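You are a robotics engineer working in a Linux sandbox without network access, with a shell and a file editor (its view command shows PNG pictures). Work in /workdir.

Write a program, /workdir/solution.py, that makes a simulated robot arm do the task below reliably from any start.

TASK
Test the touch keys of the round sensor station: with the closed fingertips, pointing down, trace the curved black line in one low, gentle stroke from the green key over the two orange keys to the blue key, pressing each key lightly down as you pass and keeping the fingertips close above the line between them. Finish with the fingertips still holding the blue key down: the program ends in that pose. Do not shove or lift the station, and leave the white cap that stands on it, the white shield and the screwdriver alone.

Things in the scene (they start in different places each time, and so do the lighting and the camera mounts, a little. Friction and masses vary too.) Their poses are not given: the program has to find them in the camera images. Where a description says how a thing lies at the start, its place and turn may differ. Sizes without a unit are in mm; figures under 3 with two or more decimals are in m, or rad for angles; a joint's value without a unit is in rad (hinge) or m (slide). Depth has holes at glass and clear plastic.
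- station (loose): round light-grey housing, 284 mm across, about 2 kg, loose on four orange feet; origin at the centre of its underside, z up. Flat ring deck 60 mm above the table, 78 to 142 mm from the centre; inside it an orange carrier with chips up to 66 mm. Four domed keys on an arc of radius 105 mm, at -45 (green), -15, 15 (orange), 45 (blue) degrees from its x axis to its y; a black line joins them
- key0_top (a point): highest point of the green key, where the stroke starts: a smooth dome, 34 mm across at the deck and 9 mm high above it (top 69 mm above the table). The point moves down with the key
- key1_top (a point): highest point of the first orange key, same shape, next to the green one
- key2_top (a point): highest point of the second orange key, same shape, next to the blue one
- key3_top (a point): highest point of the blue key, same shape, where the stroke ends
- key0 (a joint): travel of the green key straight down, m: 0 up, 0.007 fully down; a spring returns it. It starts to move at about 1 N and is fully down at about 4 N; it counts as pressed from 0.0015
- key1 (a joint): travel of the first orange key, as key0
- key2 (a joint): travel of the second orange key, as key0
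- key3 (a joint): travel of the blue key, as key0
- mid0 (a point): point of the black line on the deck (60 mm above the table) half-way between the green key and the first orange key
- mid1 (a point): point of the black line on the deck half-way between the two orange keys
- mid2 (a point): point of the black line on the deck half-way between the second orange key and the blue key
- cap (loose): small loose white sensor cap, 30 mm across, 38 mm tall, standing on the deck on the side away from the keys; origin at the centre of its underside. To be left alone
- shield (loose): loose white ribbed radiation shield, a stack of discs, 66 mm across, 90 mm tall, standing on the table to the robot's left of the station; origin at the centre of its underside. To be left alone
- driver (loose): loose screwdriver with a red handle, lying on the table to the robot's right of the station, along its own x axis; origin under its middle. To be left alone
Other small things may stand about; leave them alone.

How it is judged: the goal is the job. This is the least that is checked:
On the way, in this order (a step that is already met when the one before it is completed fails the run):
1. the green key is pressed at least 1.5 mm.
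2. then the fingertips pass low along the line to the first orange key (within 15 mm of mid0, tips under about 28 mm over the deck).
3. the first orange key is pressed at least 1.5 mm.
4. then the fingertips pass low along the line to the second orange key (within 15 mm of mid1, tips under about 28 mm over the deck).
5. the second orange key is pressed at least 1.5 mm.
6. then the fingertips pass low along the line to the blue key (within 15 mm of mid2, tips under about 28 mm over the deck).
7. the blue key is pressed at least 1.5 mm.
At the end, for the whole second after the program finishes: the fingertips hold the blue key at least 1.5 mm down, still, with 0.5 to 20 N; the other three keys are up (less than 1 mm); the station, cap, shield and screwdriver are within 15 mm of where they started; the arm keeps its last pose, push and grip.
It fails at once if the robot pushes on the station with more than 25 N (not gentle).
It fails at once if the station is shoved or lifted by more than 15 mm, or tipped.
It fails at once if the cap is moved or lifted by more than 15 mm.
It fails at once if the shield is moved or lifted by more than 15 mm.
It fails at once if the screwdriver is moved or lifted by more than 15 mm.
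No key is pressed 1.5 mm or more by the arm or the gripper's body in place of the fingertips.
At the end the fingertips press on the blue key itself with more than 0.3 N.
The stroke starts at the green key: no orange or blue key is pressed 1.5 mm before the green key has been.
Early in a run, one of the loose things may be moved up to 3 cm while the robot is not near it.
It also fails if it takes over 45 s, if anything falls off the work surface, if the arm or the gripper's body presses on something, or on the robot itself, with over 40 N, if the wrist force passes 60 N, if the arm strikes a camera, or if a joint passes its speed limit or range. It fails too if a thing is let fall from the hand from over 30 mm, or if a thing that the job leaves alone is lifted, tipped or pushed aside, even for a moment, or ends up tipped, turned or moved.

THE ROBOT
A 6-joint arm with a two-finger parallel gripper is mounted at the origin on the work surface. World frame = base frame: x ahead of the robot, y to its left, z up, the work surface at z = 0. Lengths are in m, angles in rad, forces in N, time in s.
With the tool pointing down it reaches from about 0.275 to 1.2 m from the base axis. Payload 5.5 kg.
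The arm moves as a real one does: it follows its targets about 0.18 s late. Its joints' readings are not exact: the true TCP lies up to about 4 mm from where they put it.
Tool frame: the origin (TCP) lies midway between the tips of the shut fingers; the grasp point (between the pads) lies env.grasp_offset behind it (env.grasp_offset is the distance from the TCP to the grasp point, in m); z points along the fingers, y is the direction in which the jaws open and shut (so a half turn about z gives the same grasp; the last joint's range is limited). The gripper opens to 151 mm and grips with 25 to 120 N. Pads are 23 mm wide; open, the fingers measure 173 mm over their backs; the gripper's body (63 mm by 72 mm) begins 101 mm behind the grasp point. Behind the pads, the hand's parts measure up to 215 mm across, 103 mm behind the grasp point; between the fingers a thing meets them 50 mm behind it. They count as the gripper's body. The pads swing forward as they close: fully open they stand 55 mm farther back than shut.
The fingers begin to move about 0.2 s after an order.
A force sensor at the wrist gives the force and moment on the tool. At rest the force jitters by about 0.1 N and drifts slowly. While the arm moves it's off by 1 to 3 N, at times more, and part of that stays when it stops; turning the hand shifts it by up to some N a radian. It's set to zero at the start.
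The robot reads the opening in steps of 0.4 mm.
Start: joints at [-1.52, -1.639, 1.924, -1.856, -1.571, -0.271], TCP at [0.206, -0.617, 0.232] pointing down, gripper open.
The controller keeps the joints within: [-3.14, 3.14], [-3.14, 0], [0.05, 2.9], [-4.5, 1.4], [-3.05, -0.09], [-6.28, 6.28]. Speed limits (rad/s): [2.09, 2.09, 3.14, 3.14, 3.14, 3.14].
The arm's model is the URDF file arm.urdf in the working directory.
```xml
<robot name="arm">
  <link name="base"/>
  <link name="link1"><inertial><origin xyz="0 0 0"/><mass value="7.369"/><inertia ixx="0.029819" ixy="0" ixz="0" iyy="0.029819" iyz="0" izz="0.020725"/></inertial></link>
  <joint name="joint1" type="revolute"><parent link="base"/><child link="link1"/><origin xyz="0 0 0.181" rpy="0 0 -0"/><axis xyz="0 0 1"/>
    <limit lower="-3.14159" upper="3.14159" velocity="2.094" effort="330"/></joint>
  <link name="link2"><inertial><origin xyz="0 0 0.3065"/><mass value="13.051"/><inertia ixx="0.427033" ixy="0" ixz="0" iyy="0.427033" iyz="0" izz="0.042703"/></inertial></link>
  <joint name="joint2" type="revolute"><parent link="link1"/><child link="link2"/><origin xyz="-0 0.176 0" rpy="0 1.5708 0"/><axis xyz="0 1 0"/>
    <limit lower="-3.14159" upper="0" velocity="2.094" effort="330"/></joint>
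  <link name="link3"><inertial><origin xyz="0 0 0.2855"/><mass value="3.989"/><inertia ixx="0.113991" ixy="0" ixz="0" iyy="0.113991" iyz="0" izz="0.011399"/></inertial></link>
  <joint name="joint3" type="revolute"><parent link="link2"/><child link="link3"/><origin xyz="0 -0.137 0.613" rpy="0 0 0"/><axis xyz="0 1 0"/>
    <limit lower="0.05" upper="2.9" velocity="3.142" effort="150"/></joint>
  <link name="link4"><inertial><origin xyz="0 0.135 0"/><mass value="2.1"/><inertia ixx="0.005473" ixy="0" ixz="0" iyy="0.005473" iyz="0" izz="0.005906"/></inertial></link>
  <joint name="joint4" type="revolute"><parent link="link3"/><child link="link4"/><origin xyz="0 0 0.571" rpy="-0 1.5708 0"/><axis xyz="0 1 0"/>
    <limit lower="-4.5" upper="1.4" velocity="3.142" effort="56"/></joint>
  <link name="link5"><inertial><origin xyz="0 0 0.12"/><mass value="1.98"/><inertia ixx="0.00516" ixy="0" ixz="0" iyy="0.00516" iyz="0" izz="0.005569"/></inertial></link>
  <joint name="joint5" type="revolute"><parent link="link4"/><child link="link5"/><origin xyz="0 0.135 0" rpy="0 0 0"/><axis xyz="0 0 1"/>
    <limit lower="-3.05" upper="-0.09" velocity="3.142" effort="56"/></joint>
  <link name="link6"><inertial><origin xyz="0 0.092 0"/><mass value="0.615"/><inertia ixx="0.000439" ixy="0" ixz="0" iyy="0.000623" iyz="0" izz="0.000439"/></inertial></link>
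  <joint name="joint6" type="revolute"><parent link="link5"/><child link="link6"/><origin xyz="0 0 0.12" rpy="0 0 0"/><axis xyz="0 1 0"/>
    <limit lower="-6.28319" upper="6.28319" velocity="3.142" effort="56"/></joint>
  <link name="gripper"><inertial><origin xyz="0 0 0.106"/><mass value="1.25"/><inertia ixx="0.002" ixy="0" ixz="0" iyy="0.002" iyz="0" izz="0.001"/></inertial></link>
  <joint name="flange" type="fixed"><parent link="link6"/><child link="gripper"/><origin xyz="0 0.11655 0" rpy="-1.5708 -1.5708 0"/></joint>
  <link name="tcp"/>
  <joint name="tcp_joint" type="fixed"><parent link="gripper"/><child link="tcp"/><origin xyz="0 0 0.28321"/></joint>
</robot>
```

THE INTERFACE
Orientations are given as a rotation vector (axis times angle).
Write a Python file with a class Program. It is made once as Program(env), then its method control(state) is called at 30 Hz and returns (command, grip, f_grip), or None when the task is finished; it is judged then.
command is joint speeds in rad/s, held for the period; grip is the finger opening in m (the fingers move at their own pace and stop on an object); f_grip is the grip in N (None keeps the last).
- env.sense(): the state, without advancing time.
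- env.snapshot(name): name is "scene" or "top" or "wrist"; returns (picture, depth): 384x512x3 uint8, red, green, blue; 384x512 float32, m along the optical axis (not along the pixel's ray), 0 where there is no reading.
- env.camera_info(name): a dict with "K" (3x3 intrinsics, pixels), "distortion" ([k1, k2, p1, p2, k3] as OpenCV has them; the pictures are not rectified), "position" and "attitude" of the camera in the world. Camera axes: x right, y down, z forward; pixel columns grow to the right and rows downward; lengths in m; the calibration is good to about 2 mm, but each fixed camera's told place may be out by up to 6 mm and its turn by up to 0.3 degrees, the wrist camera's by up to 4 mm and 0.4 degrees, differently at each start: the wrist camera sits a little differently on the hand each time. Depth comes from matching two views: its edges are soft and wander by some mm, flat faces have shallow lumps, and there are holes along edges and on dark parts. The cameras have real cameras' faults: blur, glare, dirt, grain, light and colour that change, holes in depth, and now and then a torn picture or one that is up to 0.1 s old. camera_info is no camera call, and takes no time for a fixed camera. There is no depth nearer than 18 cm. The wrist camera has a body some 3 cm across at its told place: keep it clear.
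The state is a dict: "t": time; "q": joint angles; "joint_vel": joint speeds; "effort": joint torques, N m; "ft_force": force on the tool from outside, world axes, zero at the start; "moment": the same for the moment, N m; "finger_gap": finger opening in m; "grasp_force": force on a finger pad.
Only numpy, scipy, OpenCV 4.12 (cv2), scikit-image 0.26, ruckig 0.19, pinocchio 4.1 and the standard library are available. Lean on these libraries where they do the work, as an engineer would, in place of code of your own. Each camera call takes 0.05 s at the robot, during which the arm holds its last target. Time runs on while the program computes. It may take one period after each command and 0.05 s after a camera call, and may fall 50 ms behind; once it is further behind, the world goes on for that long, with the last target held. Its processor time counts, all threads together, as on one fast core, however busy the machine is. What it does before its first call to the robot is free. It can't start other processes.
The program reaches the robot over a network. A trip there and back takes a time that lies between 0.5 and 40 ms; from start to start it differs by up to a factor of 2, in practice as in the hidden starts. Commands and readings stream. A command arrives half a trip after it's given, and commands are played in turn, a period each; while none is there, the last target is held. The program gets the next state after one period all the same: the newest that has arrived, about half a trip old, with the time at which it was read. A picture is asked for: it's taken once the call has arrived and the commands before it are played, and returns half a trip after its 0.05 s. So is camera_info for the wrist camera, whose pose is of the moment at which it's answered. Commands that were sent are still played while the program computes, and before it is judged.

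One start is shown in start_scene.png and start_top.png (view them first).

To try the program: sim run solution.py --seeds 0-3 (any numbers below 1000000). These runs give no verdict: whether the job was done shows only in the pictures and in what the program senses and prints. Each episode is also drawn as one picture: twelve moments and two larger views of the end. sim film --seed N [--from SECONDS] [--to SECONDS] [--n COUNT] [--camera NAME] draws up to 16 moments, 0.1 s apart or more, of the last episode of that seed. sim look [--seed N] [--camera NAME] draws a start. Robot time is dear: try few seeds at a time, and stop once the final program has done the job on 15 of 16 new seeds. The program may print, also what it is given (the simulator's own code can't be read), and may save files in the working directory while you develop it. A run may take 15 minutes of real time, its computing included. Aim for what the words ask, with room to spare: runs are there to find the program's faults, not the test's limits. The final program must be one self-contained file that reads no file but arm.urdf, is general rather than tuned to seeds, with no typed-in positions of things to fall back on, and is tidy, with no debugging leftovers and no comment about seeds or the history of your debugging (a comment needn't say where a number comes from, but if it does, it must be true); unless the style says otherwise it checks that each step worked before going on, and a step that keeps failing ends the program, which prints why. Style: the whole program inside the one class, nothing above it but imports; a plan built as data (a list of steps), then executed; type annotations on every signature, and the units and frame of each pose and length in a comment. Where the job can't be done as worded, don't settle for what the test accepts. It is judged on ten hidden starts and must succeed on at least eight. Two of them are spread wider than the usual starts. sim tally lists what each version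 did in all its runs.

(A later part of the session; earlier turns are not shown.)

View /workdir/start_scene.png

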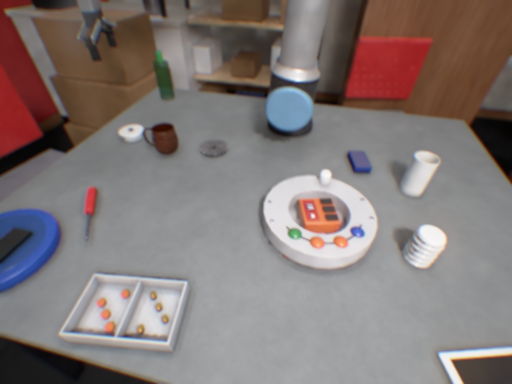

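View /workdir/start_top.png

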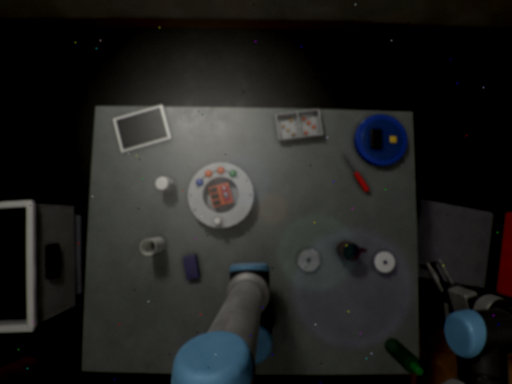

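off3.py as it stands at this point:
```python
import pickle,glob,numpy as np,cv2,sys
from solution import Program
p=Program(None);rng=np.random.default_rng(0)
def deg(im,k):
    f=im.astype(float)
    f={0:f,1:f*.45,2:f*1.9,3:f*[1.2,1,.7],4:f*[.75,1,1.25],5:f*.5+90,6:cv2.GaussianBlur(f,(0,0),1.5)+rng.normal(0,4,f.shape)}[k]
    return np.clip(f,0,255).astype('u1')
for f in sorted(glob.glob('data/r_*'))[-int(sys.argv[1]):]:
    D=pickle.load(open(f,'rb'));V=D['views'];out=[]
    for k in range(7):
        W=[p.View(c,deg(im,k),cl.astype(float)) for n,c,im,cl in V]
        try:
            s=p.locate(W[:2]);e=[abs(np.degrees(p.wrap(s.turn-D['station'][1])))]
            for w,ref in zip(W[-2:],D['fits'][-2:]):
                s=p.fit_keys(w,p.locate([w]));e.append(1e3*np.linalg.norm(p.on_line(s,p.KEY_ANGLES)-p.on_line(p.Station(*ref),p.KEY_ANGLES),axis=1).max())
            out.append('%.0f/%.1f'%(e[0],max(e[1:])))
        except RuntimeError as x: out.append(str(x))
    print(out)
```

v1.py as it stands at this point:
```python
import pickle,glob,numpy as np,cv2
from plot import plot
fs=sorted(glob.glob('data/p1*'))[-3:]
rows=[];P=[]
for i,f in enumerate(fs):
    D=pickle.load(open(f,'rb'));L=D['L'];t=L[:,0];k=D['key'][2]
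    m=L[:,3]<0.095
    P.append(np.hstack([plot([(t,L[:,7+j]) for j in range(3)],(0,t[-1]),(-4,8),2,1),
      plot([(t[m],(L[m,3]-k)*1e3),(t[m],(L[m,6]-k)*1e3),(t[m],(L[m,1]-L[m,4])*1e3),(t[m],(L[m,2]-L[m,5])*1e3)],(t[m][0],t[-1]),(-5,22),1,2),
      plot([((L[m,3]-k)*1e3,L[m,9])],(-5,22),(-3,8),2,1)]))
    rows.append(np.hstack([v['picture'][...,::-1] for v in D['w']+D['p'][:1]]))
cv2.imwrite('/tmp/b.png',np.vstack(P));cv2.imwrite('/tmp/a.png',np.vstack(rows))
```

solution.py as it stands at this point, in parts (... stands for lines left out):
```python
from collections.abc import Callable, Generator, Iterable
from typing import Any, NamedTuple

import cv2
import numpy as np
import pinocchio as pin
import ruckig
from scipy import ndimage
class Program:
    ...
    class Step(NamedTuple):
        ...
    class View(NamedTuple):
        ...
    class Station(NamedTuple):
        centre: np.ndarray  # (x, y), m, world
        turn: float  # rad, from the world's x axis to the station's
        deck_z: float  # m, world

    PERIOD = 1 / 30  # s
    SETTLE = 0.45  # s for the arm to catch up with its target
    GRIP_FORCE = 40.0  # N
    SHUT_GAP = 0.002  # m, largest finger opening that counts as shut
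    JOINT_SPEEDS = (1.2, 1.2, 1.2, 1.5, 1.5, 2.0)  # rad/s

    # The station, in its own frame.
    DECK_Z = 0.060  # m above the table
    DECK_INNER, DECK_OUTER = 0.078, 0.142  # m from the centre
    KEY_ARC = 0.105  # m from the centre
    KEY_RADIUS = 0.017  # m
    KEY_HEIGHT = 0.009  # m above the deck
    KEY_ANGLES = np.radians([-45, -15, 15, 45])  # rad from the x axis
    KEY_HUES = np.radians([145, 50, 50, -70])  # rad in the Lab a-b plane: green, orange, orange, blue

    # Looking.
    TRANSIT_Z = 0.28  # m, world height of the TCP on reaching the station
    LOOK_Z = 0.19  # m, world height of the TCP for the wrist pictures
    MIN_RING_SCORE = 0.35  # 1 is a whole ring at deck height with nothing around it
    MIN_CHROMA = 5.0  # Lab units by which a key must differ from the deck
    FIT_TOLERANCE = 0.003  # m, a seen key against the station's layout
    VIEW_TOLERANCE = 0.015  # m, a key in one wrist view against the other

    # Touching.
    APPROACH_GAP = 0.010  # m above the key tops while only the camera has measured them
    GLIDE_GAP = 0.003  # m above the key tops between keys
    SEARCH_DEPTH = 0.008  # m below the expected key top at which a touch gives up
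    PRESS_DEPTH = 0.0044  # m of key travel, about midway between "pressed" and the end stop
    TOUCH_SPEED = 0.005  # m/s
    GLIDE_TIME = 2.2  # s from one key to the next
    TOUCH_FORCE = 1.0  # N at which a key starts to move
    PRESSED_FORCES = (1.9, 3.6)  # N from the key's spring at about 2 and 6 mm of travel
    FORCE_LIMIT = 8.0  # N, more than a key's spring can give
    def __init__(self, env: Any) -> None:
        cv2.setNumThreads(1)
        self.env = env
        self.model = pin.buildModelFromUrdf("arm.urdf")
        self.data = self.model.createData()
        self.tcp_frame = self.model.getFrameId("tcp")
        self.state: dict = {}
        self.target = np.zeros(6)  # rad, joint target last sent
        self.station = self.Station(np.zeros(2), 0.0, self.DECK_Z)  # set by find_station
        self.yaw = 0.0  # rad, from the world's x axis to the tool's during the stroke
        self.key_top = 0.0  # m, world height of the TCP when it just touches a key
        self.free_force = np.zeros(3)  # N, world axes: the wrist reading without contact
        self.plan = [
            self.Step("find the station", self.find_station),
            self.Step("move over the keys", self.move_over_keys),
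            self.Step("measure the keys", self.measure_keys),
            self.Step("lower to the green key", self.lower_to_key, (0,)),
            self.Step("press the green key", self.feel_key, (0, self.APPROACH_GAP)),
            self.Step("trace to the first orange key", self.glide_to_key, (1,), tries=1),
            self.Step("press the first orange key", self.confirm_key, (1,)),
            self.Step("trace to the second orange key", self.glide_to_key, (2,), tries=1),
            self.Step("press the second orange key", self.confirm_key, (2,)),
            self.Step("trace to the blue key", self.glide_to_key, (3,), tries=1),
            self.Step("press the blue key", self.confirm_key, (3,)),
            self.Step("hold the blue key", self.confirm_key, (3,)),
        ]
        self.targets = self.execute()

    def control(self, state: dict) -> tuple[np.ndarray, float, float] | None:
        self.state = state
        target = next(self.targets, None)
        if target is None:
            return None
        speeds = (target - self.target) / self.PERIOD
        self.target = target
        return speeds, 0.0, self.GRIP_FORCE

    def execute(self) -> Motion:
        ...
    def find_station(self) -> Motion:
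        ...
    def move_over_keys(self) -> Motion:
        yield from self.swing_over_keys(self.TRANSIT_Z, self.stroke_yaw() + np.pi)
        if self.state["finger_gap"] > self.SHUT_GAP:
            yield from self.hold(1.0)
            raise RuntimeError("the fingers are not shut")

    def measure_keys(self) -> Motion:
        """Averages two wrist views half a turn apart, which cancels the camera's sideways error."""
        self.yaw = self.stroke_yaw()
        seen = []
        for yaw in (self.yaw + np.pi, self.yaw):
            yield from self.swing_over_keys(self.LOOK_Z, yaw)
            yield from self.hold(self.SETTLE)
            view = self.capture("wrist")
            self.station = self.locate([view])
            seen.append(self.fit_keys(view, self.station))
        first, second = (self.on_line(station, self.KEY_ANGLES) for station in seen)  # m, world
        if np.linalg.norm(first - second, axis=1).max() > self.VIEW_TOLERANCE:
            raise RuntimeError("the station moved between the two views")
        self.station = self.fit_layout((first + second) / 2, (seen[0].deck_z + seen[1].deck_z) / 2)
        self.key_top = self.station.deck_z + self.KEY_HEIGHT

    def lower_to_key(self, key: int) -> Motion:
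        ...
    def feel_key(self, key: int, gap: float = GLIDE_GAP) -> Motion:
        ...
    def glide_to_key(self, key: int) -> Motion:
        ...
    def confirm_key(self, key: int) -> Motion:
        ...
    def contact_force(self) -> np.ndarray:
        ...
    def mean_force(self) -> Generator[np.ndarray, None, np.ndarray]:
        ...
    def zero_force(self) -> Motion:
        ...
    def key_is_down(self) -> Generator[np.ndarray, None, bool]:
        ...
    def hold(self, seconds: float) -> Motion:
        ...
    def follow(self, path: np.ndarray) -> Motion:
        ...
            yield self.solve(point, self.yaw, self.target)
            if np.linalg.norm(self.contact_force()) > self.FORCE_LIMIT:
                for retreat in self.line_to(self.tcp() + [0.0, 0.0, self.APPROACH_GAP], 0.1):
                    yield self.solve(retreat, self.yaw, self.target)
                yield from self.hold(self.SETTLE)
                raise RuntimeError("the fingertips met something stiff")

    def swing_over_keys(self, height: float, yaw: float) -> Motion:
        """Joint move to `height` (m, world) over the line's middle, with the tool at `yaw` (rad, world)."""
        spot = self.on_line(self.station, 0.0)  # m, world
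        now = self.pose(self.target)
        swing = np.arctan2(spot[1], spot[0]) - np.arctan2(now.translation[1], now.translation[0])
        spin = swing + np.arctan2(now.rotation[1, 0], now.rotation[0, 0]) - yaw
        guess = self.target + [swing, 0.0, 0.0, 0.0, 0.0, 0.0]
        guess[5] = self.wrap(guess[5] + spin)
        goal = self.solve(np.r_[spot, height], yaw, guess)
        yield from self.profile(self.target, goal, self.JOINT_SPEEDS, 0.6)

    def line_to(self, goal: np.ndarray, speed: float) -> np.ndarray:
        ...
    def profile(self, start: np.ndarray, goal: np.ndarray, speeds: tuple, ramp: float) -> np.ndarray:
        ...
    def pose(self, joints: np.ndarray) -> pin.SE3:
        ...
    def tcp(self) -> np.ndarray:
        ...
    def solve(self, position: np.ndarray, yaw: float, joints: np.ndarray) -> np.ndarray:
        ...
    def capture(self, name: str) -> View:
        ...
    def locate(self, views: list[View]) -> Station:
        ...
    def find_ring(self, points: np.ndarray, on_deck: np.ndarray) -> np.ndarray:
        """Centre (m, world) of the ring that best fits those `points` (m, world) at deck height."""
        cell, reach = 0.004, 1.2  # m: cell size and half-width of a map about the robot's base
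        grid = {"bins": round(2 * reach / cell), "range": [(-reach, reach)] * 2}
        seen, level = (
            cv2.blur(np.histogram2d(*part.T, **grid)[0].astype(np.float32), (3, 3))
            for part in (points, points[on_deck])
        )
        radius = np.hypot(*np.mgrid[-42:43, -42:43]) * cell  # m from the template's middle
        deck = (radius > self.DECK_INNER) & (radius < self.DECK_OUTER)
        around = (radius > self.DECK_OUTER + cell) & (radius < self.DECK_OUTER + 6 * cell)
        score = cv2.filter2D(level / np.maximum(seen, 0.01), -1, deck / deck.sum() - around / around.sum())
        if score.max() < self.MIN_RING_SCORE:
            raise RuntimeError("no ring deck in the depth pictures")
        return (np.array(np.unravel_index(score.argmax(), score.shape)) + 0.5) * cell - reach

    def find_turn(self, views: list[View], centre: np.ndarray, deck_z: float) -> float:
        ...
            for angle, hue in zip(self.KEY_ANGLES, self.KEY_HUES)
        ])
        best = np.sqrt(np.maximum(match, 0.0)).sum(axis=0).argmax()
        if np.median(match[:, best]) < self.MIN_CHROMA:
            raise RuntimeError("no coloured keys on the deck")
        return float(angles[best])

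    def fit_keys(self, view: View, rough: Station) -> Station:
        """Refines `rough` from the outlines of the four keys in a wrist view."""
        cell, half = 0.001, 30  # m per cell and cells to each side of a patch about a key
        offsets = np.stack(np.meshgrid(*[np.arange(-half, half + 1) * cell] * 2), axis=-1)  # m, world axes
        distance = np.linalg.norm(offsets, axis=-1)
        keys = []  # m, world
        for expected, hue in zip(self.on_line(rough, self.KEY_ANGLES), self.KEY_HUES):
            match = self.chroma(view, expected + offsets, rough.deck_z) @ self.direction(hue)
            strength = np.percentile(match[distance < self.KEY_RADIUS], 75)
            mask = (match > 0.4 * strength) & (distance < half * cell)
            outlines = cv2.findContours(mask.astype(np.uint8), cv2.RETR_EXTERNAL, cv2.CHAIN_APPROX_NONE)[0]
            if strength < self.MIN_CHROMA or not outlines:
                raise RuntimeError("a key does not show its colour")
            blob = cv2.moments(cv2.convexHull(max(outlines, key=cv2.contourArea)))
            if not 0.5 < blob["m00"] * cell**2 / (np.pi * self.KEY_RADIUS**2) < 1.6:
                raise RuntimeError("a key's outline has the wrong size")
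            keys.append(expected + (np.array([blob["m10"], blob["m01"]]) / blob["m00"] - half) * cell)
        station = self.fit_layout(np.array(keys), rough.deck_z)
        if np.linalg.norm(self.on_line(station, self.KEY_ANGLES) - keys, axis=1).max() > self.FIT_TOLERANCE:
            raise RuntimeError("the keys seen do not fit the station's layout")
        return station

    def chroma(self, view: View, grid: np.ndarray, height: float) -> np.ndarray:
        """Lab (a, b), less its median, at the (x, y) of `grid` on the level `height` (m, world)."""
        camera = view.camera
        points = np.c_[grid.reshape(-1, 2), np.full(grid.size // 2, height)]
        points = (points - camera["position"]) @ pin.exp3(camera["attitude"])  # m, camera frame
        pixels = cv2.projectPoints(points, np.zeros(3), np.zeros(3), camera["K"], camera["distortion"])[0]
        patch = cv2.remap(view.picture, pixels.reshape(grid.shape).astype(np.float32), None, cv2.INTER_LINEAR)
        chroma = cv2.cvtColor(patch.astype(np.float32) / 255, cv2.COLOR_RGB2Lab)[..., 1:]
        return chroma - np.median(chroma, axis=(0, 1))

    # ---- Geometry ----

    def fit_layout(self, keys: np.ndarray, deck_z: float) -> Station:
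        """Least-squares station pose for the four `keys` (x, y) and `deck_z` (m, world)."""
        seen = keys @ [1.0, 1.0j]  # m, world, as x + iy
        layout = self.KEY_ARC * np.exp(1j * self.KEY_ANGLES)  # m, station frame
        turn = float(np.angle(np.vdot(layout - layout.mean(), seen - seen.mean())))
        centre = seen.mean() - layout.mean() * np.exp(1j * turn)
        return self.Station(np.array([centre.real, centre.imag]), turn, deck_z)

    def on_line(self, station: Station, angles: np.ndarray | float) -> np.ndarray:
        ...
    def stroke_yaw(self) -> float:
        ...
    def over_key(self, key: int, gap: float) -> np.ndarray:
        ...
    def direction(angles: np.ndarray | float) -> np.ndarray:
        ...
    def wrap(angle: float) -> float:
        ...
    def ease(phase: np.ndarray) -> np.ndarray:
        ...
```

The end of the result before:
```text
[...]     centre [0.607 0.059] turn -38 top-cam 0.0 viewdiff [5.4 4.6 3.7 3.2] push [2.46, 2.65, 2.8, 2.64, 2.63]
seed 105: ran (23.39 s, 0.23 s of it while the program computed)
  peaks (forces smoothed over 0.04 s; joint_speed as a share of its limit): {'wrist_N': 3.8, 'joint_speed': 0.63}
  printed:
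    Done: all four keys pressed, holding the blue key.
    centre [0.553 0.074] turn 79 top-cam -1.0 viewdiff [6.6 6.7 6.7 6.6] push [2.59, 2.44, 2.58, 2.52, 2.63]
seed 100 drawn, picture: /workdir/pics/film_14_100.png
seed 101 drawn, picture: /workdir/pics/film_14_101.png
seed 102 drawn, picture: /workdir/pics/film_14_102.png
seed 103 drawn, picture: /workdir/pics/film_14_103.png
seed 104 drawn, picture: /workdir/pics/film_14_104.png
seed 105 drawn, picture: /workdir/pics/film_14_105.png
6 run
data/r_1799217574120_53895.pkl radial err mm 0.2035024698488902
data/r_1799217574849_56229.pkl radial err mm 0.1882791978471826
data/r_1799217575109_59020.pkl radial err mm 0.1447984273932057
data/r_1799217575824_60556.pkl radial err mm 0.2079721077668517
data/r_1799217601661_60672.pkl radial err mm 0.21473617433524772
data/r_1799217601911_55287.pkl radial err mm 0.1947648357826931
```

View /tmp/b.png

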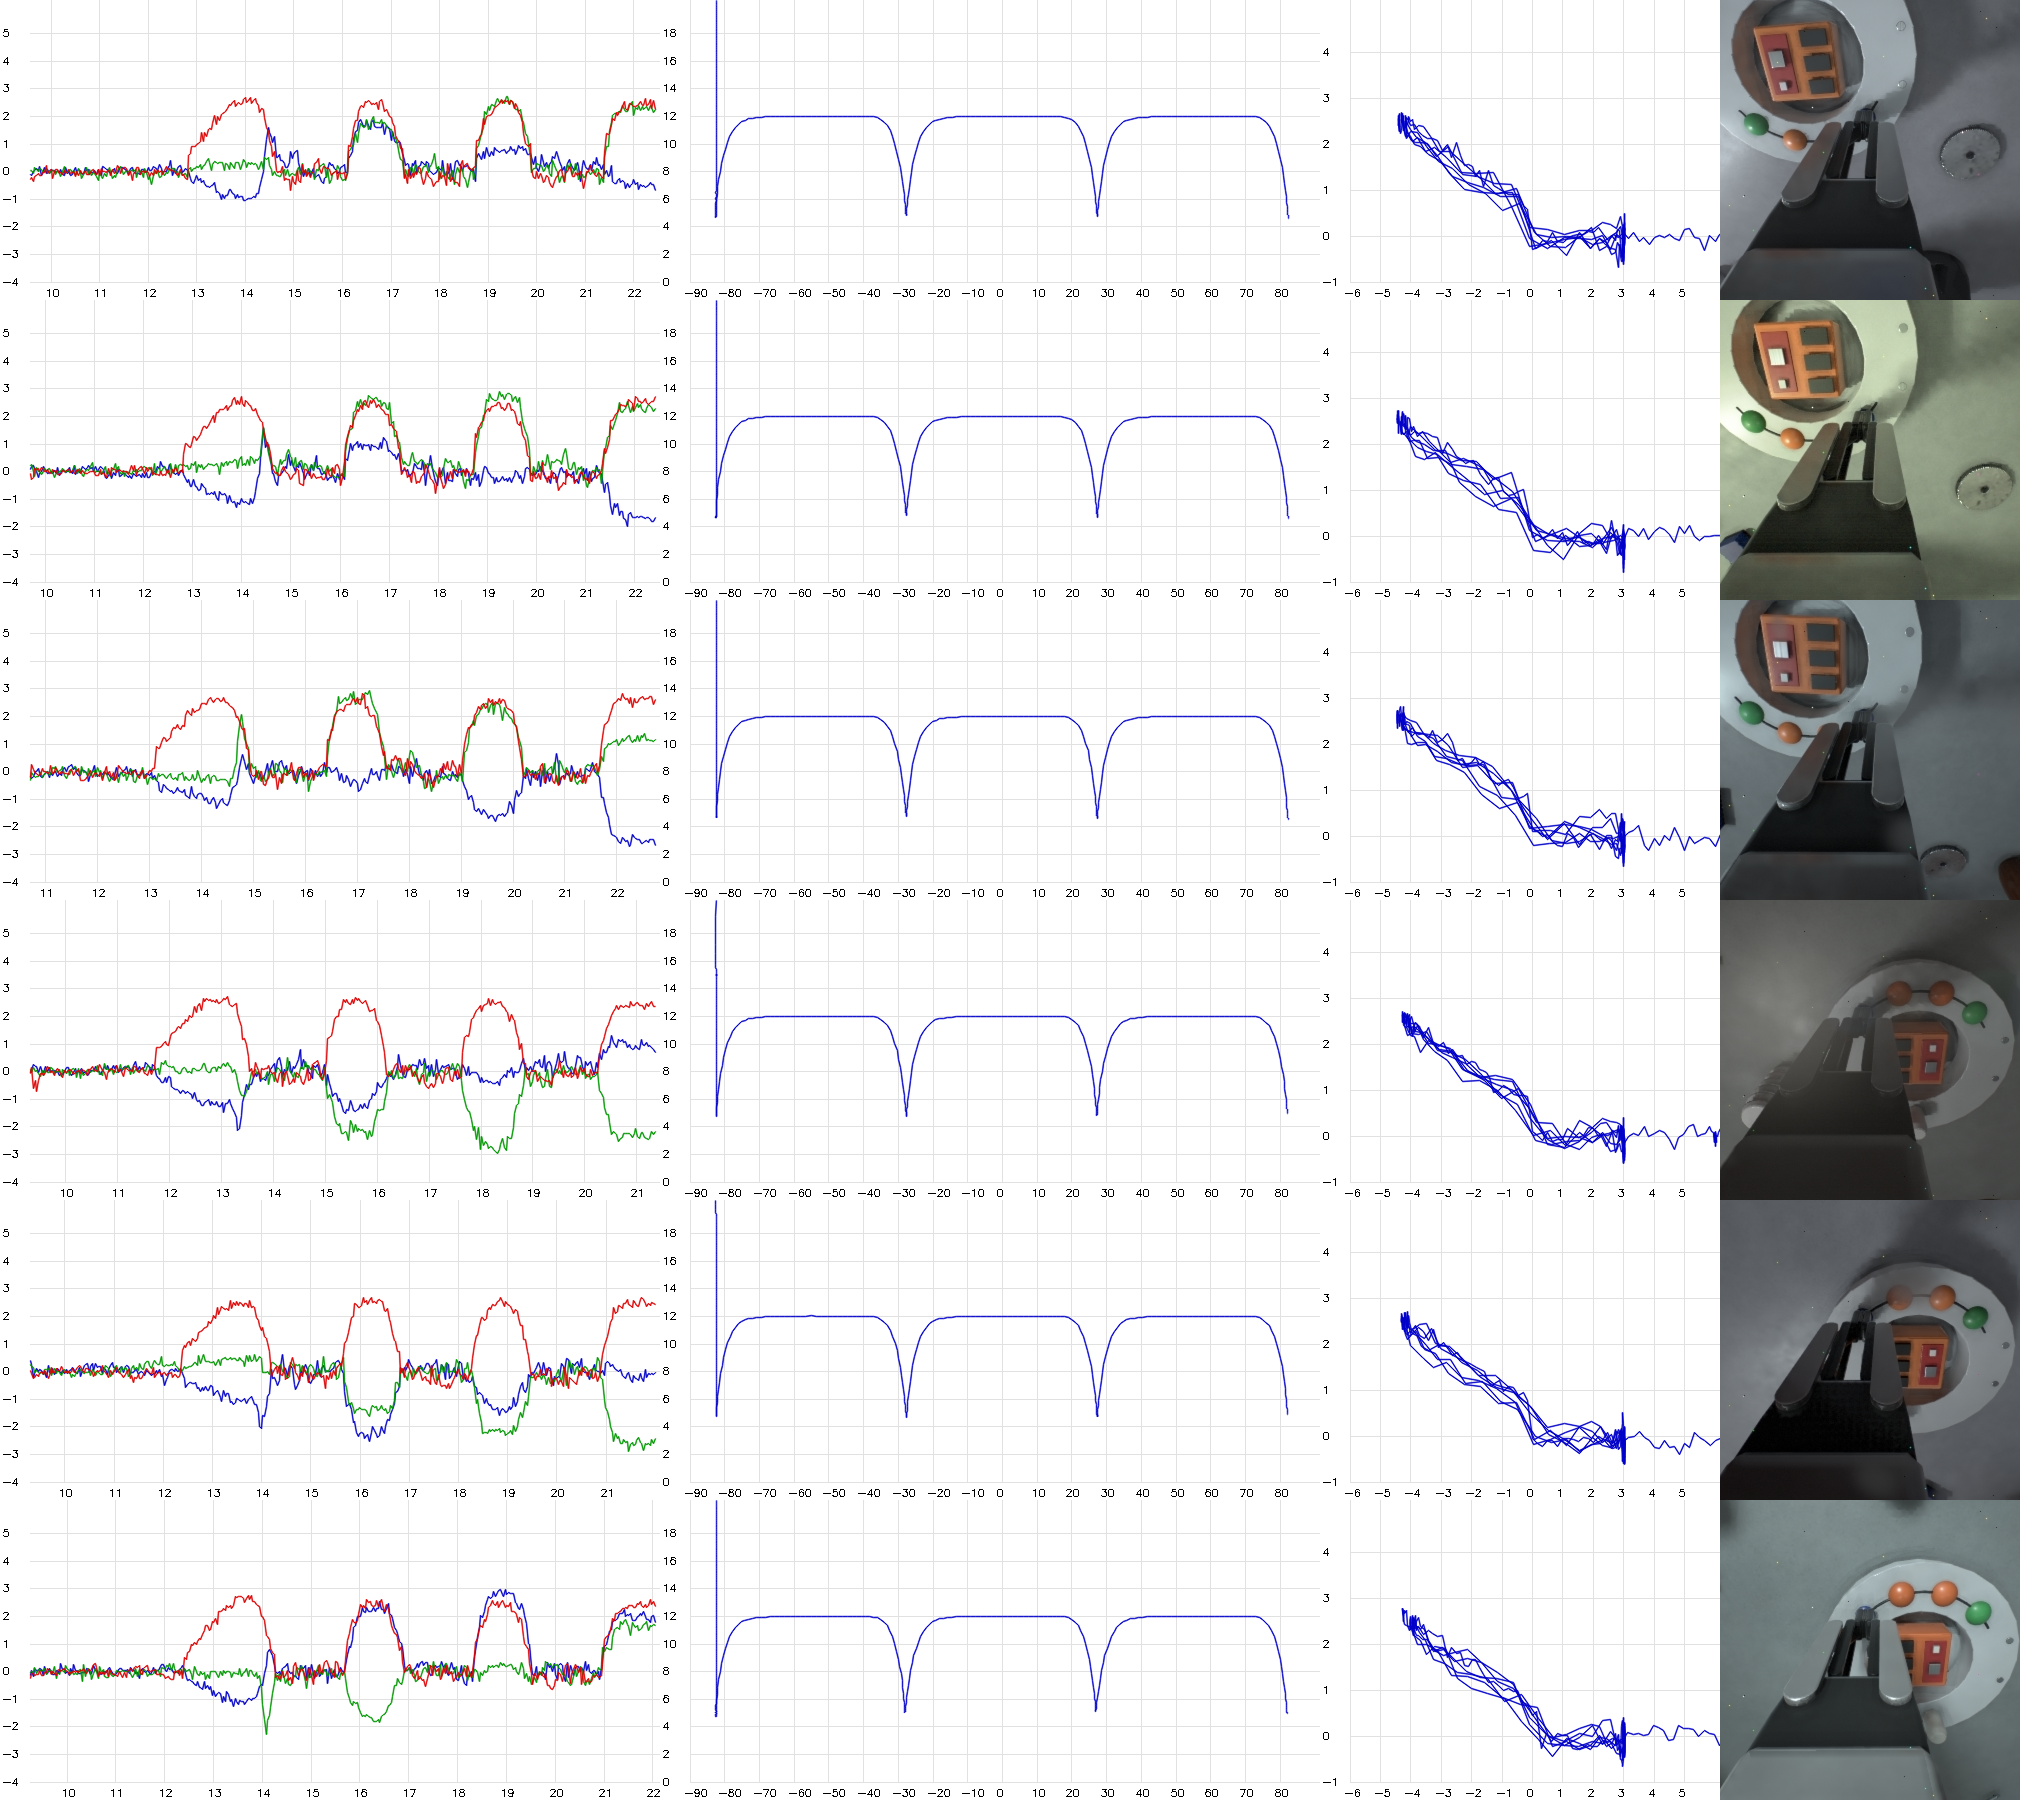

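```bash
cd /workdir; cat > off4.py <<'E'
import pickle,glob,numpy as np,cv2,sys
src=open('solution.py').read()
src=src.replace("            keys.append(","            LOG.append((round(float(strength)),round(blob['m00']/908,2)))\n            keys.append(").replace("        if score.max() <","        LOG.append('ring %.2f'%score.max())\n        if score.max() <").replace("        station = self.fit_layout(np.array(keys), rough.deck_z)\n","        station = self.fit_layout(np.array(keys), rough.deck_z);LOG.append('res %.1f'%(1e3*np.linalg.norm(self.on_line(station, self.KEY_ANGLES) - keys, axis=1).max()))\n")
LOG=[];exec(src);p=Program(None);T=[]
for f in sorted(glob.glob('data/r_*')):
    D=pickle.load(open(f,'rb'));W=[p.View(c,im,cl.astype(float)) for n,c,im,cl in D['views']]
    print('shift',np.round(1e3*np.linalg.norm(D['loc'][0][0]-D['station'][0])))
    for w in W[2:]:
        LOG.clear();p.fit_keys(w,p.locate([w]));print('  ',LOG)
    T.append(np.vstack([w.picture[110:250,170:340,::-1] for w in W[2:4]]))
cv2.imwrite('/tmp/a.png',np.hstack(T))
E
python3 off4.py
cat > fault.py <<'E'

_B2 = Program
class Program(_B2):
    def find_station(self):
        yield from super().find_station()
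        s=self.station; self.station=s._replace(centre=s.centre+0.035*self.direction(s.turn)*(1 if s.centre[1]>0 else -1))
    def glide_to_key(self,k):
        if k==1: self.key_top+=0.003
        if k==3: self.key_top-=0.0022
        yield from super().glide_to_key(k)
E
cat solution.py logwrap.py fault.py > devf.py; sim run devf.py --seeds 2-3
```

View /tmp/a.png

```text
shift 5.0
   ['ring 0.72', (14, 0.87), (29, 0.9), (17, 0.86), (29, 0.9), 'res 0.7']
   ['ring 0.53', (31, 0.91), (18, 0.95), (27, 0.87), (27, 0.86), 'res 0.9']
shift 5.0
   ['ring 0.52', (26, 0.93), (35, 0.93), (35, 0.92), (33, 0.93), 'res 0.3']
   ['ring 0.79', (27, 0.9), (37, 0.93), (37, 0.9), (36, 0.93), 'res 0.3']
shift 4.0
   ['ring 0.77', (26, 0.95), (31, 0.92), (30, 0.9), (28, 0.91), 'res 0.4']
   ['ring 0.54', (28, 0.97), (33, 0.93), (32, 0.91), (30, 0.91), 'res 0.4']
shift 4.0
   ['ring 0.53', (31, 0.93), (40, 0.95), (41, 0.94), (43, 0.94), 'res 0.6']
   ['ring 0.73', (38, 0.94), (42, 0.96), (44, 0.94), (47, 0.92), 'res 0.5']
shift 11.0
   ['ring 0.52', (33, 0.91), (37, 0.93), (38, 0.91), (37, 0.9), 'res 0.3']
   ['ring 0.76', (31, 0.89), (35, 0.92), (35, 0.92), (35, 0.91), 'res 0.5']
shift 5.0
   ['ring 0.53', (21, 0.87), (33, 0.95), (33, 0.94), (36, 0.96), 'res 0.9']
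   ['ring 0.73', (20, 0.85), (33, 0.94), (33, 0.94), (37, 0.94), 'res 0.6']
shift 4.0
   ['ring 0.54', (13, 0.86), (27, 0.94), (36, 0.92), (36, 0.92), 'res 0.7']
   ['ring 0.74', (30, 0.9), (35, 0.93), (30, 0.9), (28, 0.9), 'res 0.7']
shift 4.0
   ['ring 0.80', (23, 0.94), (28, 0.93), (26, 0.92), (25, 0.92), 'res 0.3']
   ['ring 0.56', (19, 0.89), (22, 0.92), (18, 0.9), (16, 0.89), 'res 0.6']
shift 5.0
   ['ring 0.74', (29, 0.92), (37, 0.96), (32, 0.92), (9, 0.91), 'res 1.3']
   ['ring 0.56', (19, 0.82), (32, 0.92), (34, 0.94), (33, 0.93), 'res 0.9']
shift 3.0
   ['ring 0.74', (39, 0.95), (43, 0.92), (43, 0.92), (42, 0.93), 'res 0.2']
   ['ring 0.53', (39, 0.97), (44, 0.95), (44, 0.93), (43, 0.95), 'res 0.2']
seed 2: ran (27.36 s, 0.33 s of it while the program computed)
  peaks (forces smoothed over 0.04 s; joint_speed as a share of its limit): {'wrist_N': 4.99, 'joint_speed': 0.63}
  printed:
    Done: all four keys pressed, holding the blue key.
    centre [ 0.483 -0.08 ] turn 32 top-cam -4.2 viewdiff [4.9 4.9 4.9 4.9] push [2.47, 1.05, 2.75, 2.25, 3.23, 3.2]
seed 3: ran (27.12 s, 0.36 s of it while the program computed)
  peaks (forces smoothed over 0.04 s; joint_speed as a share of its limit): {'wrist_N': 4.99, 'joint_speed': 0.63}
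  printed:
    Done: all four keys pressed, holding the blue key.
    centre [ 0.498 -0.177] turn 7 top-cam -2.4 viewdiff [1.4 1.5 1.6 1.5] push [2.47, 1.35, 2.85, 2.48, 3.2, 3.22]
seed 2 drawn, picture: /workdir/pics/film_16_2.png
seed 3 drawn, picture: /workdir/pics/film_16_3.png
2 run
```

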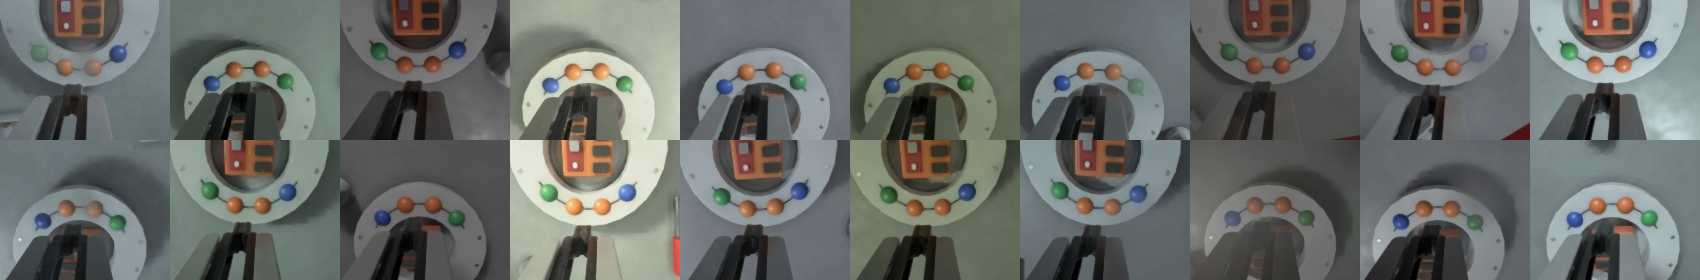

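```bash
cd /workdir; python3 - <<'E'
s=open('solution.py').read()
def rep(a,b):
    global s
    assert s.count(a)==1,a
    s=s.replace(a,b)
a=s.index("    def fit_keys(");b=s.index("    def chroma(")
s=s[:a]+'''    def fit_keys(self, view: View, rough: Station) -> Station:
        """Refines `rough` from the keys in a wrist view; one may be hidden, smudged or in glare."""
        keys = np.array([self.find_key(view, rough, key) for key in range(4)])  # m, world
        for used in (range(4), *combinations(range(4), 3)):
            seen, angles = keys[list(used)], self.KEY_ANGLES[list(used)]
            if np.isfinite(seen).all():
                station = self.fit_layout(seen, angles, rough.deck_z)
                if np.linalg.norm(self.on_line(station, angles) - seen, axis=1).max() < self.FIT_TOLERANCE:
                    return station
        raise RuntimeError("fewer than three keys seen that fit the station's layout")

    def find_key(self, view: View, rough: Station, key: int) -> np.ndarray:
        """Middle (x, y) of a key's outline, m, world; NaN if no disc of its colour and size shows."""
        cell, half = 0.001, 30  # m per cell and cells to each side of a patch about the key
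        offsets = np.stack(np.meshgrid(*[np.arange(-half, half + 1) * cell] * 2), axis=-1)  # m, world axes
        distance = np.linalg.norm(offsets, axis=-1)
        expected = self.on_line(rough, self.KEY_ANGLES[key])  # m, world
        match = self.chroma(view, expected + offsets, rough.deck_z) @ self.direction(self.KEY_HUES[key])
        strength = np.percentile(match[distance < self.KEY_RADIUS], 75)
        mask = (match > 0.4 * strength) & (distance < half * cell)
        outlines = cv2.findContours(mask.astype(np.uint8), cv2.RETR_EXTERNAL, cv2.CHAIN_APPROX_NONE)[0]
        if strength > self.MIN_CHROMA and outlines:
            blob = cv2.moments(cv2.convexHull(max(outlines, key=cv2.contourArea)))
            if 0.6 < blob["m00"] * cell**2 / (np.pi * self.KEY_RADIUS**2) < 1.4:
                return expected + (np.array([blob["m10"], blob["m01"]]) / blob["m00"] - half) * cell
        return np.full(2, np.nan)

'''+s[b:]
rep("from typing import","from itertools import combinations, cycle\nfrom typing import")
rep('''keys: np.ndarray, deck_z: float) -> Station:
        """Least-squares station pose for the four `keys` (x, y) and `deck_z` (m, world)."""''','''keys: np.ndarray, angles: np.ndarray, deck_z: float) -> Station:
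        """Least-squares pose for `keys` and `deck_z` (m, world), the keys at `angles` (rad, station)."""''')
rep("np.exp(1j * self.KEY_ANGLES)","np.exp(1j * angles)")
rep("        self.station = self.fit_layout((first + second) / 2, (seen[0].deck_z + seen[1].deck_z) / 2)\n        self.key_top = self.station.deck_z + self.KEY_HEIGHT",
"        deck_z = (seen[0].deck_z + seen[1].deck_z) / 2  # m, world\n        self.station = self.fit_layout((first + second) / 2, self.KEY_ANGLES, deck_z)\n        self.key_top = deck_z + self.KEY_HEIGHT")
rep("self.swing_over_keys(self.TRANSIT_Z, self","self.swing_over_line(0.0, self.TRANSIT_Z, self")
rep("self.swing_over_keys(self.LOOK_Z, yaw)","self.swing_over_line(angle, self.LOOK_Z, yaw)")
rep("        seen = []\n","        angle = next(self.look_angles)\n        seen = []\n")
rep('''swing_over_keys(self, height: float, yaw: float) -> Motion:
        """Joint move to `height` (m, world) over the line's middle, with the tool at `yaw` (rad, world)."""
        spot = self.on_line(self.station, 0.0)''','''swing_over_line(self, angle: float, height: float, yaw: float) -> Motion:
        """Joint move to over the line at `angle` (rad, station), at `height` (m) and `yaw` (rad, world)."""
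        spot = self.on_line(self.station, angle)''')
rep("    MIN_RING_SCORE","    LOOK_ANGLES = np.radians([0, 20, -20])  # rad from the station's x axis: a new viewpoint for each try\n    MIN_RING_SCORE")
rep("        self.plan = [","        self.look_angles = cycle(self.LOOK_ANGLES)\n        self.plan = [")
rep("FIT_TOLERANCE = 0.003 ","FIT_TOLERANCE = 0.0025 ")
rep("    GRIP_FORCE","    GRIP_FORCE") if False else None
open('solution.py','w').write(s)
E
python3 off3.py 12
python3 - <<'E'
import pickle,glob,numpy as np,cv2,pinocchio as pin
from solution import Program
p=Program(None);E=[]
for f in sorted(glob.glob('data/r_*')):
    D=pickle.load(open(f,'rb'))
    for (n,c,im,cl),ref in zip(D['views'][-2:],D['fits'][-2:]):
        K=p.on_line(p.Station(*ref),p.KEY_ANGLES)
        for k in range(4):
            x=c['K']@((np.r_[K[k],.06]-c['position'])@pin.exp3(c['attitude']));m=im.copy();cv2.circle(m,tuple(int(v) for v in x[:2]/x[2]),12,(150,150,150),-1)
            w=p.View(c,m,cl.astype(float))
            try: E.append(1e3*np.linalg.norm(p.on_line(p.fit_keys(w,p.locate([w])),p.KEY_ANGLES)-K,axis=1).max())
            except RuntimeError as e: print(e)
print('one key blanked',len(E),max(E))
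E
cat > fault.py <<'E'

_B2 = Program
class Program(_B2):
    n=0
    def fit_keys(self,v,r):
        self.n+=1
        if self.n==1: raise RuntimeError('injected')
        return super().fit_keys(v,r)
E
cat solution.py logwrap.py fault.py > devf.py; sim run devf.py --seeds 7
```

```text
['0/0.1', '0/0.2', '2/0.4', '0/1.3', '0/1.4', '0/0.1', '0/0.7']
['2/0.1', '2/0.1', '1/0.5', '1/1.2', '1/0.5', '2/0.2', '2/0.6']
['1/0.0', '1/0.4', '3/0.1', '1/1.5', '1/0.7', '1/0.3', '1/0.7']
['1/0.1', '1/0.1', '0/3.7', '1/0.9', '1/0.5', '2/0.2', '1/0.3']
['4/0.0', '4/0.1', '5/1.0', '3/0.9', '3/0.3', '4/0.1', '4/0.4']
['2/0.0', '2/0.3', '0/0.4', '2/1.1', '1/0.3', '2/0.2', '2/0.8']
['2/0.0', '2/0.1', '2/0.4', '2/0.8', '3/0.3', '2/0.2', '2/0.6']
['1/0.1', '1/0.3', '3/0.1', '1/1.2', '2/0.3', '1/0.3', '2/0.7']
['1/0.0', '1/0.1', '0/0.2', '1/1.3', '1/1.0', '1/1.0', '1/0.6']
['1/0.0', '1/0.1', '2/1.4', '0/0.9', '0/0.4', '1/0.1', '0/0.4']
['1/0.0', '1/0.1', '0/0.4', '1/1.1', '1/0.6', '1/0.2', '2/0.7']
['1/0.0', '1/0.3', '0/0.1', '1/2.0', '1/1.4', '1/0.1', '1/0.5']
one key blanked 96 2.512805620189501
seed 7: ran (25.24 s, 0.47 s of it while the program computed)
  peaks (forces smoothed over 0.04 s; joint_speed as a share of its limit): {'wrist_N': 3.85, 'joint_speed': 0.63}
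  printed:
    'measure the keys' failed, try 1 of 3: injected
    Done: all four keys pressed, holding the blue key.
    centre [ 0.471 -0.023] turn 76 top-cam -2.8 viewdiff [2.3 2.1 2.  1.9] push [2.5, 2.39, 2.53, 2.39, 2.4]
seed 7 drawn, picture: /workdir/pics/film_17_7.png
1 run
```

```bash
cd /workdir; awk 'length>110' solution.py; md5sum solution.py; sim run solution.py --seeds 2000-2007
```

```text
                if np.all((joints > self.model.lowerPositionLimit) & (joints < self.model.upperPositionLimit)):
3e530d808e3f2e19dcbd4b067702ced2  solution.py
seed 2000: ran (23.88 s, 0.34 s of it while the program computed)
  peaks (forces smoothed over 0.04 s; joint_speed as a share of its limit): {'wrist_N': 3.38, 'joint_speed': 0.63}
  printed:
    Done: all four keys pressed, holding the blue key.
seed 2001: ran (23.21 s, 0.3 s of it while the program computed)
  peaks (forces smoothed over 0.04 s; joint_speed as a share of its limit): {'wrist_N': 3.81, 'joint_speed': 0.63}
  printed:
    Done: all four keys pressed, holding the blue key.
seed 2002: ran (23.44 s, 0.27 s of it while the program computed)
  peaks (forces smoothed over 0.04 s; joint_speed as a share of its limit): {'wrist_N': 3.69, 'joint_speed': 0.63}
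  printed:
    Done: all four keys pressed, holding the blue key.
seed 2003: ran (23.08 s, 0.44 s of it while the program computed)
  peaks (forces smoothed over 0.04 s; joint_speed as a share of its limit): {'wrist_N': 4.01, 'joint_speed': 0.63}
  printed:
    Done: all four keys pressed, holding the blue key.
seed 2004: ran (23.37 s, 0.3 s of it while the program computed)
  peaks (forces smoothed over 0.04 s; joint_speed as a share of its limit): {'wrist_N': 4.1, 'joint_speed': 0.63}
  printed:
    Done: all four keys pressed, holding the blue key.
seed 2005: ran (23.58 s, 0.24 s of it while the program computed)
  peaks (forces smoothed over 0.04 s; joint_speed as a share of its limit): {'wrist_N': 4.04, 'joint_speed': 0.63}
  printed:
    Done: all four keys pressed, holding the blue key.
seed 2006: ran (24.02 s, 0.38 s of it while the program computed)
  peaks (forces smoothed over 0.04 s; joint_speed as a share of its limit): {'wrist_N': 4.08, 'joint_speed': 0.63}
  printed:
    Done: all four keys pressed, holding the blue key.
seed 2007: ran (23.08 s, 0.28 s of it while the program computed)
  peaks (forces smoothed over 0.04 s; joint_speed as a share of its limit): {'wrist_N': 3.8, 'joint_speed': 0.63}
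  printed:
    Done: all four keys pressed, holding the blue key.
seed 2000 drawn, picture: /workdir/pics/film_25_2000.png
seed 2001 drawn, picture: /workdir/pics/film_25_2001.png
seed 2002 drawn, picture: /workdir/pics/film_25_2002.png
seed 2003 drawn, picture: /workdir/pics/film_25_2003.png
seed 2004 drawn, picture: /workdir/pics/film_25_2004.png
seed 2005 drawn, picture: /workdir/pics/film_25_2005.png
seed 2006 drawn, picture: /workdir/pics/film_25_2006.png
seed 2007 drawn, picture: /workdir/pics/film_25_2007.png
8 run
```

```bash
cd /workdir; sim run solution.py --seeds 2008-2015 | grep -v drawn; python3 - <<'E'
import glob,cv2,numpy as np
I=[cv2.imread(glob.glob(f'pics/film_*_{s}.png')[0]) for s in range(2000,2016)]
T=[np.hstack([i[775:1025,150:450],np.vstack([i[0:225,0:300][50:175],i[450:675,900:1200][50:175]])]) for i in I]
cv2.imwrite('/tmp/a.png',np.vstack([np.hstack(T[k:k+3]+[np.zeros_like(T[0])]*(3-len(T[k:k+3]))) for k in range(0,16,3)]))
E
sim tally
```

View /tmp/a.png

```text
seed 2008: ran (24.15 s, 0.44 s of it while the program computed)
  peaks (forces smoothed over 0.04 s; joint_speed as a share of its limit): {'wrist_N': 3.92, 'joint_speed': 0.63}
  printed:
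    Done: all four keys pressed, holding the blue key.
seed 2009: ran (23.81 s, 0.47 s of it while the program computed)
  peaks (forces smoothed over 0.04 s; joint_speed as a share of its limit): {'wrist_N': 3.75, 'joint_speed': 0.63}
  printed:
    Done: all four keys pressed, holding the blue key.
seed 2010: ran (23.16 s, 0.38 s of it while the program computed)
  peaks (forces smoothed over 0.04 s; joint_speed as a share of its limit): {'wrist_N': 3.87, 'joint_speed': 0.63}
  printed:
    Done: all four keys pressed, holding the blue key.
seed 2011: ran (23.22 s, 0.38 s of it while the program computed)
  peaks (forces smoothed over 0.04 s; joint_speed as a share of its limit): {'wrist_N': 4.16, 'joint_speed': 0.63}
  printed:
    Done: all four keys pressed, holding the blue key.
seed 2012: ran (23.87 s, 0.36 s of it while the program computed)
  peaks (forces smoothed over 0.04 s; joint_speed as a share of its limit): {'wrist_N': 3.51, 'joint_speed': 0.63}
  printed:
    Done: all four keys pressed, holding the blue key.
seed 2013: ran (22.9 s, 0.29 s of it while the program computed)
  peaks (forces smoothed over 0.04 s; joint_speed as a share of its limit): {'wrist_N': 4.2, 'joint_speed': 0.63}
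  printed:
    Done: all four keys pressed, holding the blue key.
seed 2014: ran (22.28 s, 0.21 s of it while the program computed)
  peaks (forces smoothed over 0.04 s; joint_speed as a share of its limit): {'wrist_N': 4.13, 'joint_speed': 0.63}
  printed:
    Done: all four keys pressed, holding the blue key.
seed 2015: ran (24.0 s, 0.42 s of it while the program computed)
  peaks (forces smoothed over 0.04 s; joint_speed as a share of its limit): {'wrist_N': 3.59, 'joint_speed': 0.63}
  printed:
    Done: all four keys pressed, holding the blue key.
8 run
version 1, probe0.py: 1 runs, on seeds 1; peak wrist force 0 N, highest fall 0 mm, largest shift of a thing to be left alone 0 mm
version 2, probe1.py: 3 runs, on seeds 1-3; peak wrist force 31 N, highest fall 0 mm, largest shift of a thing to be left alone 0 mm
version 3, dev.py: 4 runs, on seeds 0,4-6; peak wrist force 4 N, highest fall 0 mm, largest shift of a thing to be left alone 0 mm
version 4, dev.py: 6 runs, on seeds 100-105; peak wrist force 4 N, highest fall 0 mm, largest shift of a thing to be left alone 0 mm
version 5, devf.py: 2 runs, on seeds 2-3; peak wrist force 5 N, highest fall 0 mm, largest shift of a thing to be left alone 0 mm
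version 6, devf.py: 1 runs, on seeds 7; peak wrist force 4 N, highest fall 0 mm, largest shift of a thing to be left alone 0 mm
version 7, solution.py as it stands: 16 runs, on seeds 2000-2015; peak wrist force 4 N, highest fall 0 mm, largest shift of a thing to be left alone 0 mm
```

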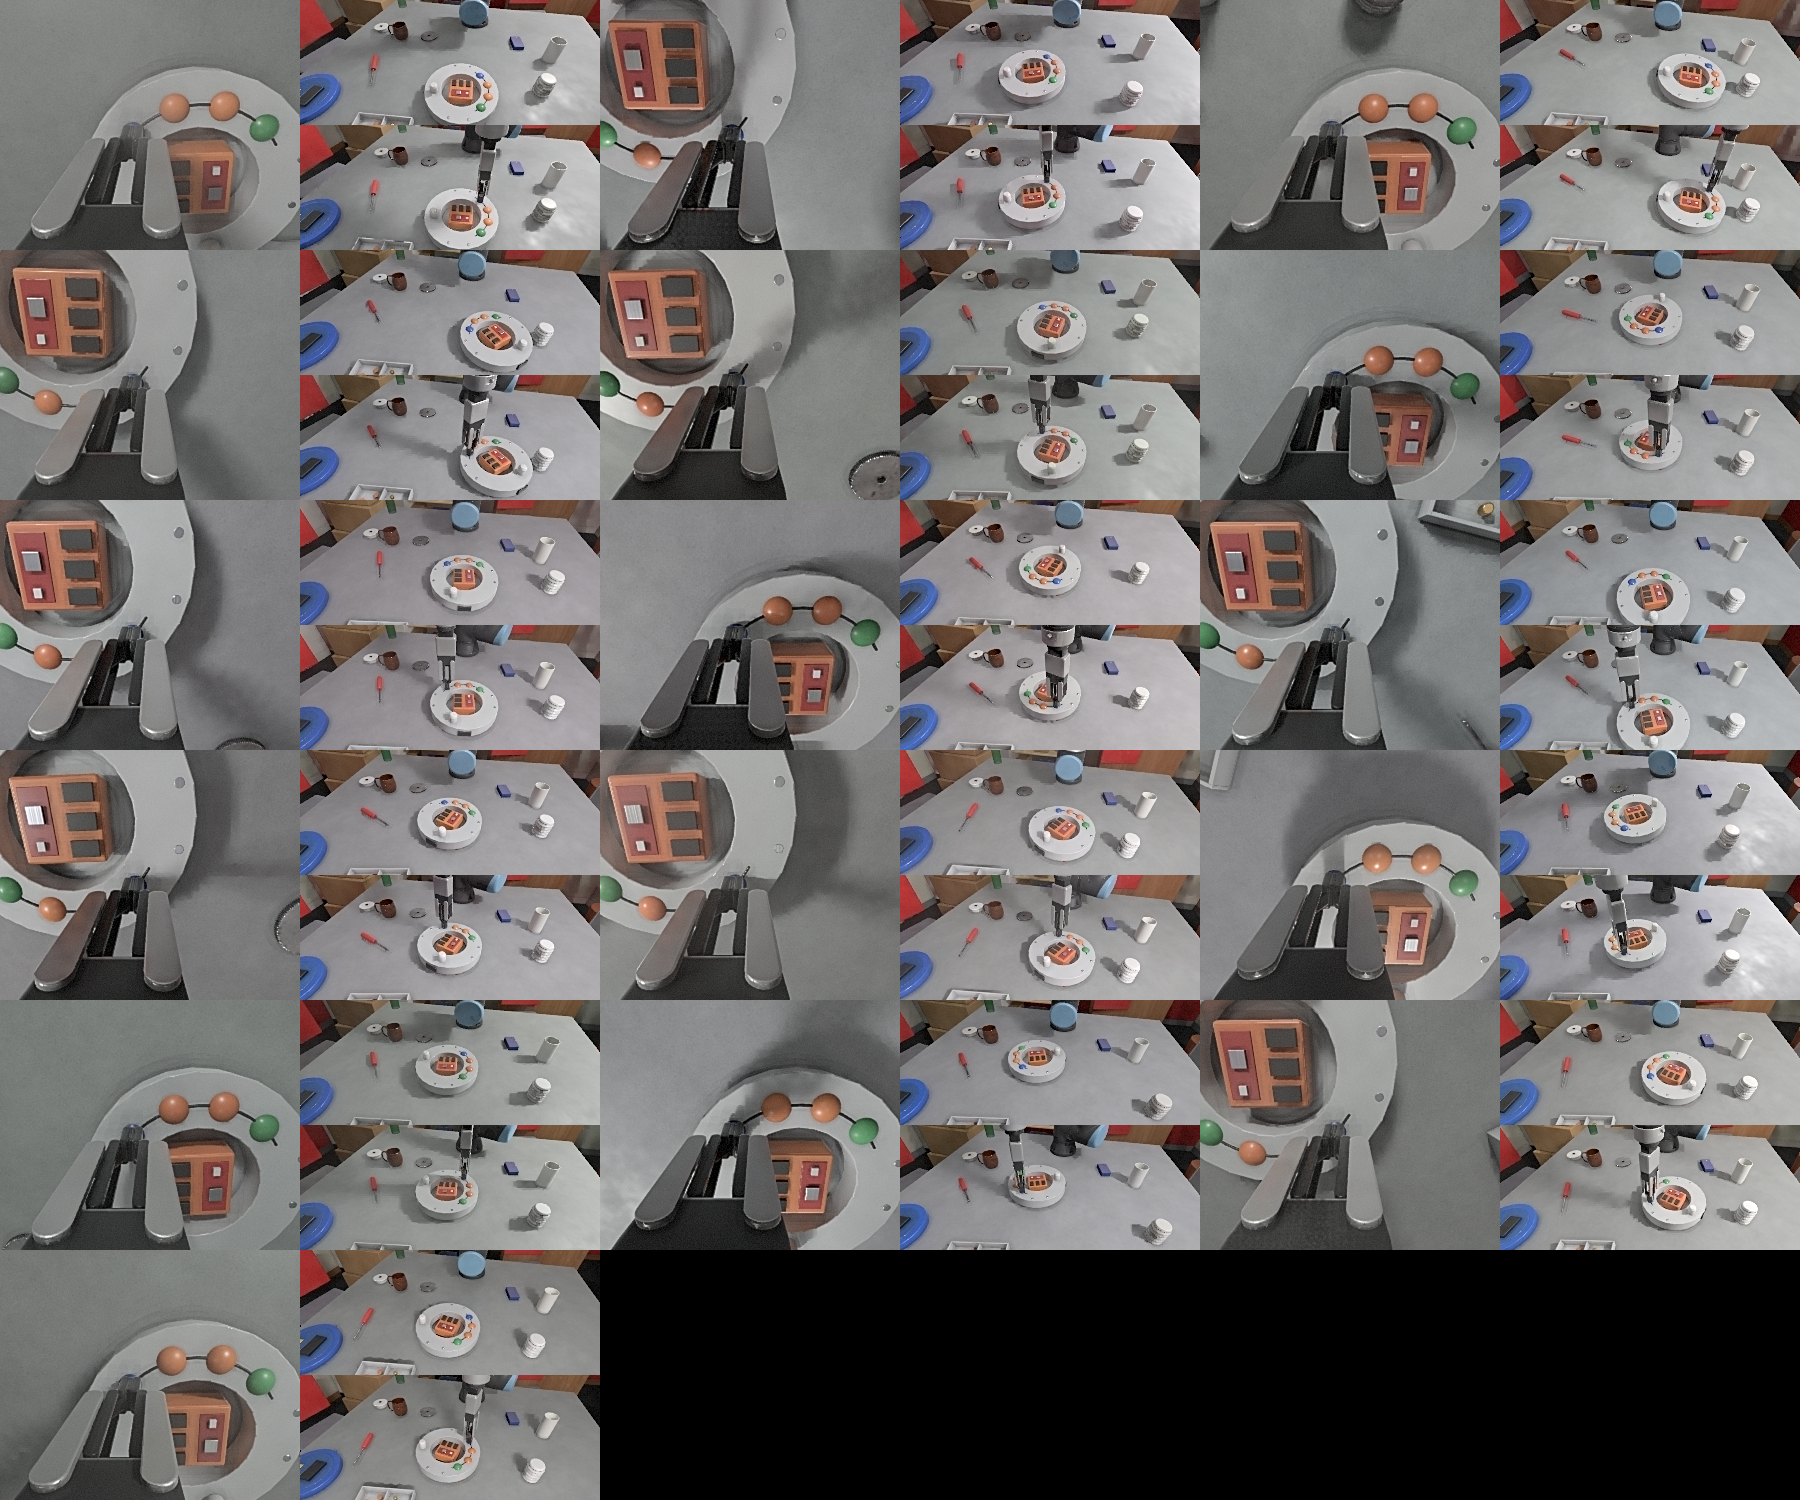

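```bash
cd /workdir; mkdir -p /tmp/dev; mv core.py dev.py devf.py fault.py logwrap.py off*.py plot.py probe*.py v?.py data /tmp/dev/; rm -rf __pycache__; ls; md5sum solution.py
```

```text
arm.urdf
pics
solution.py
start_scene.png
start_top.png
3e530d808e3f2e19dcbd4b067702ced2  solution.py
```

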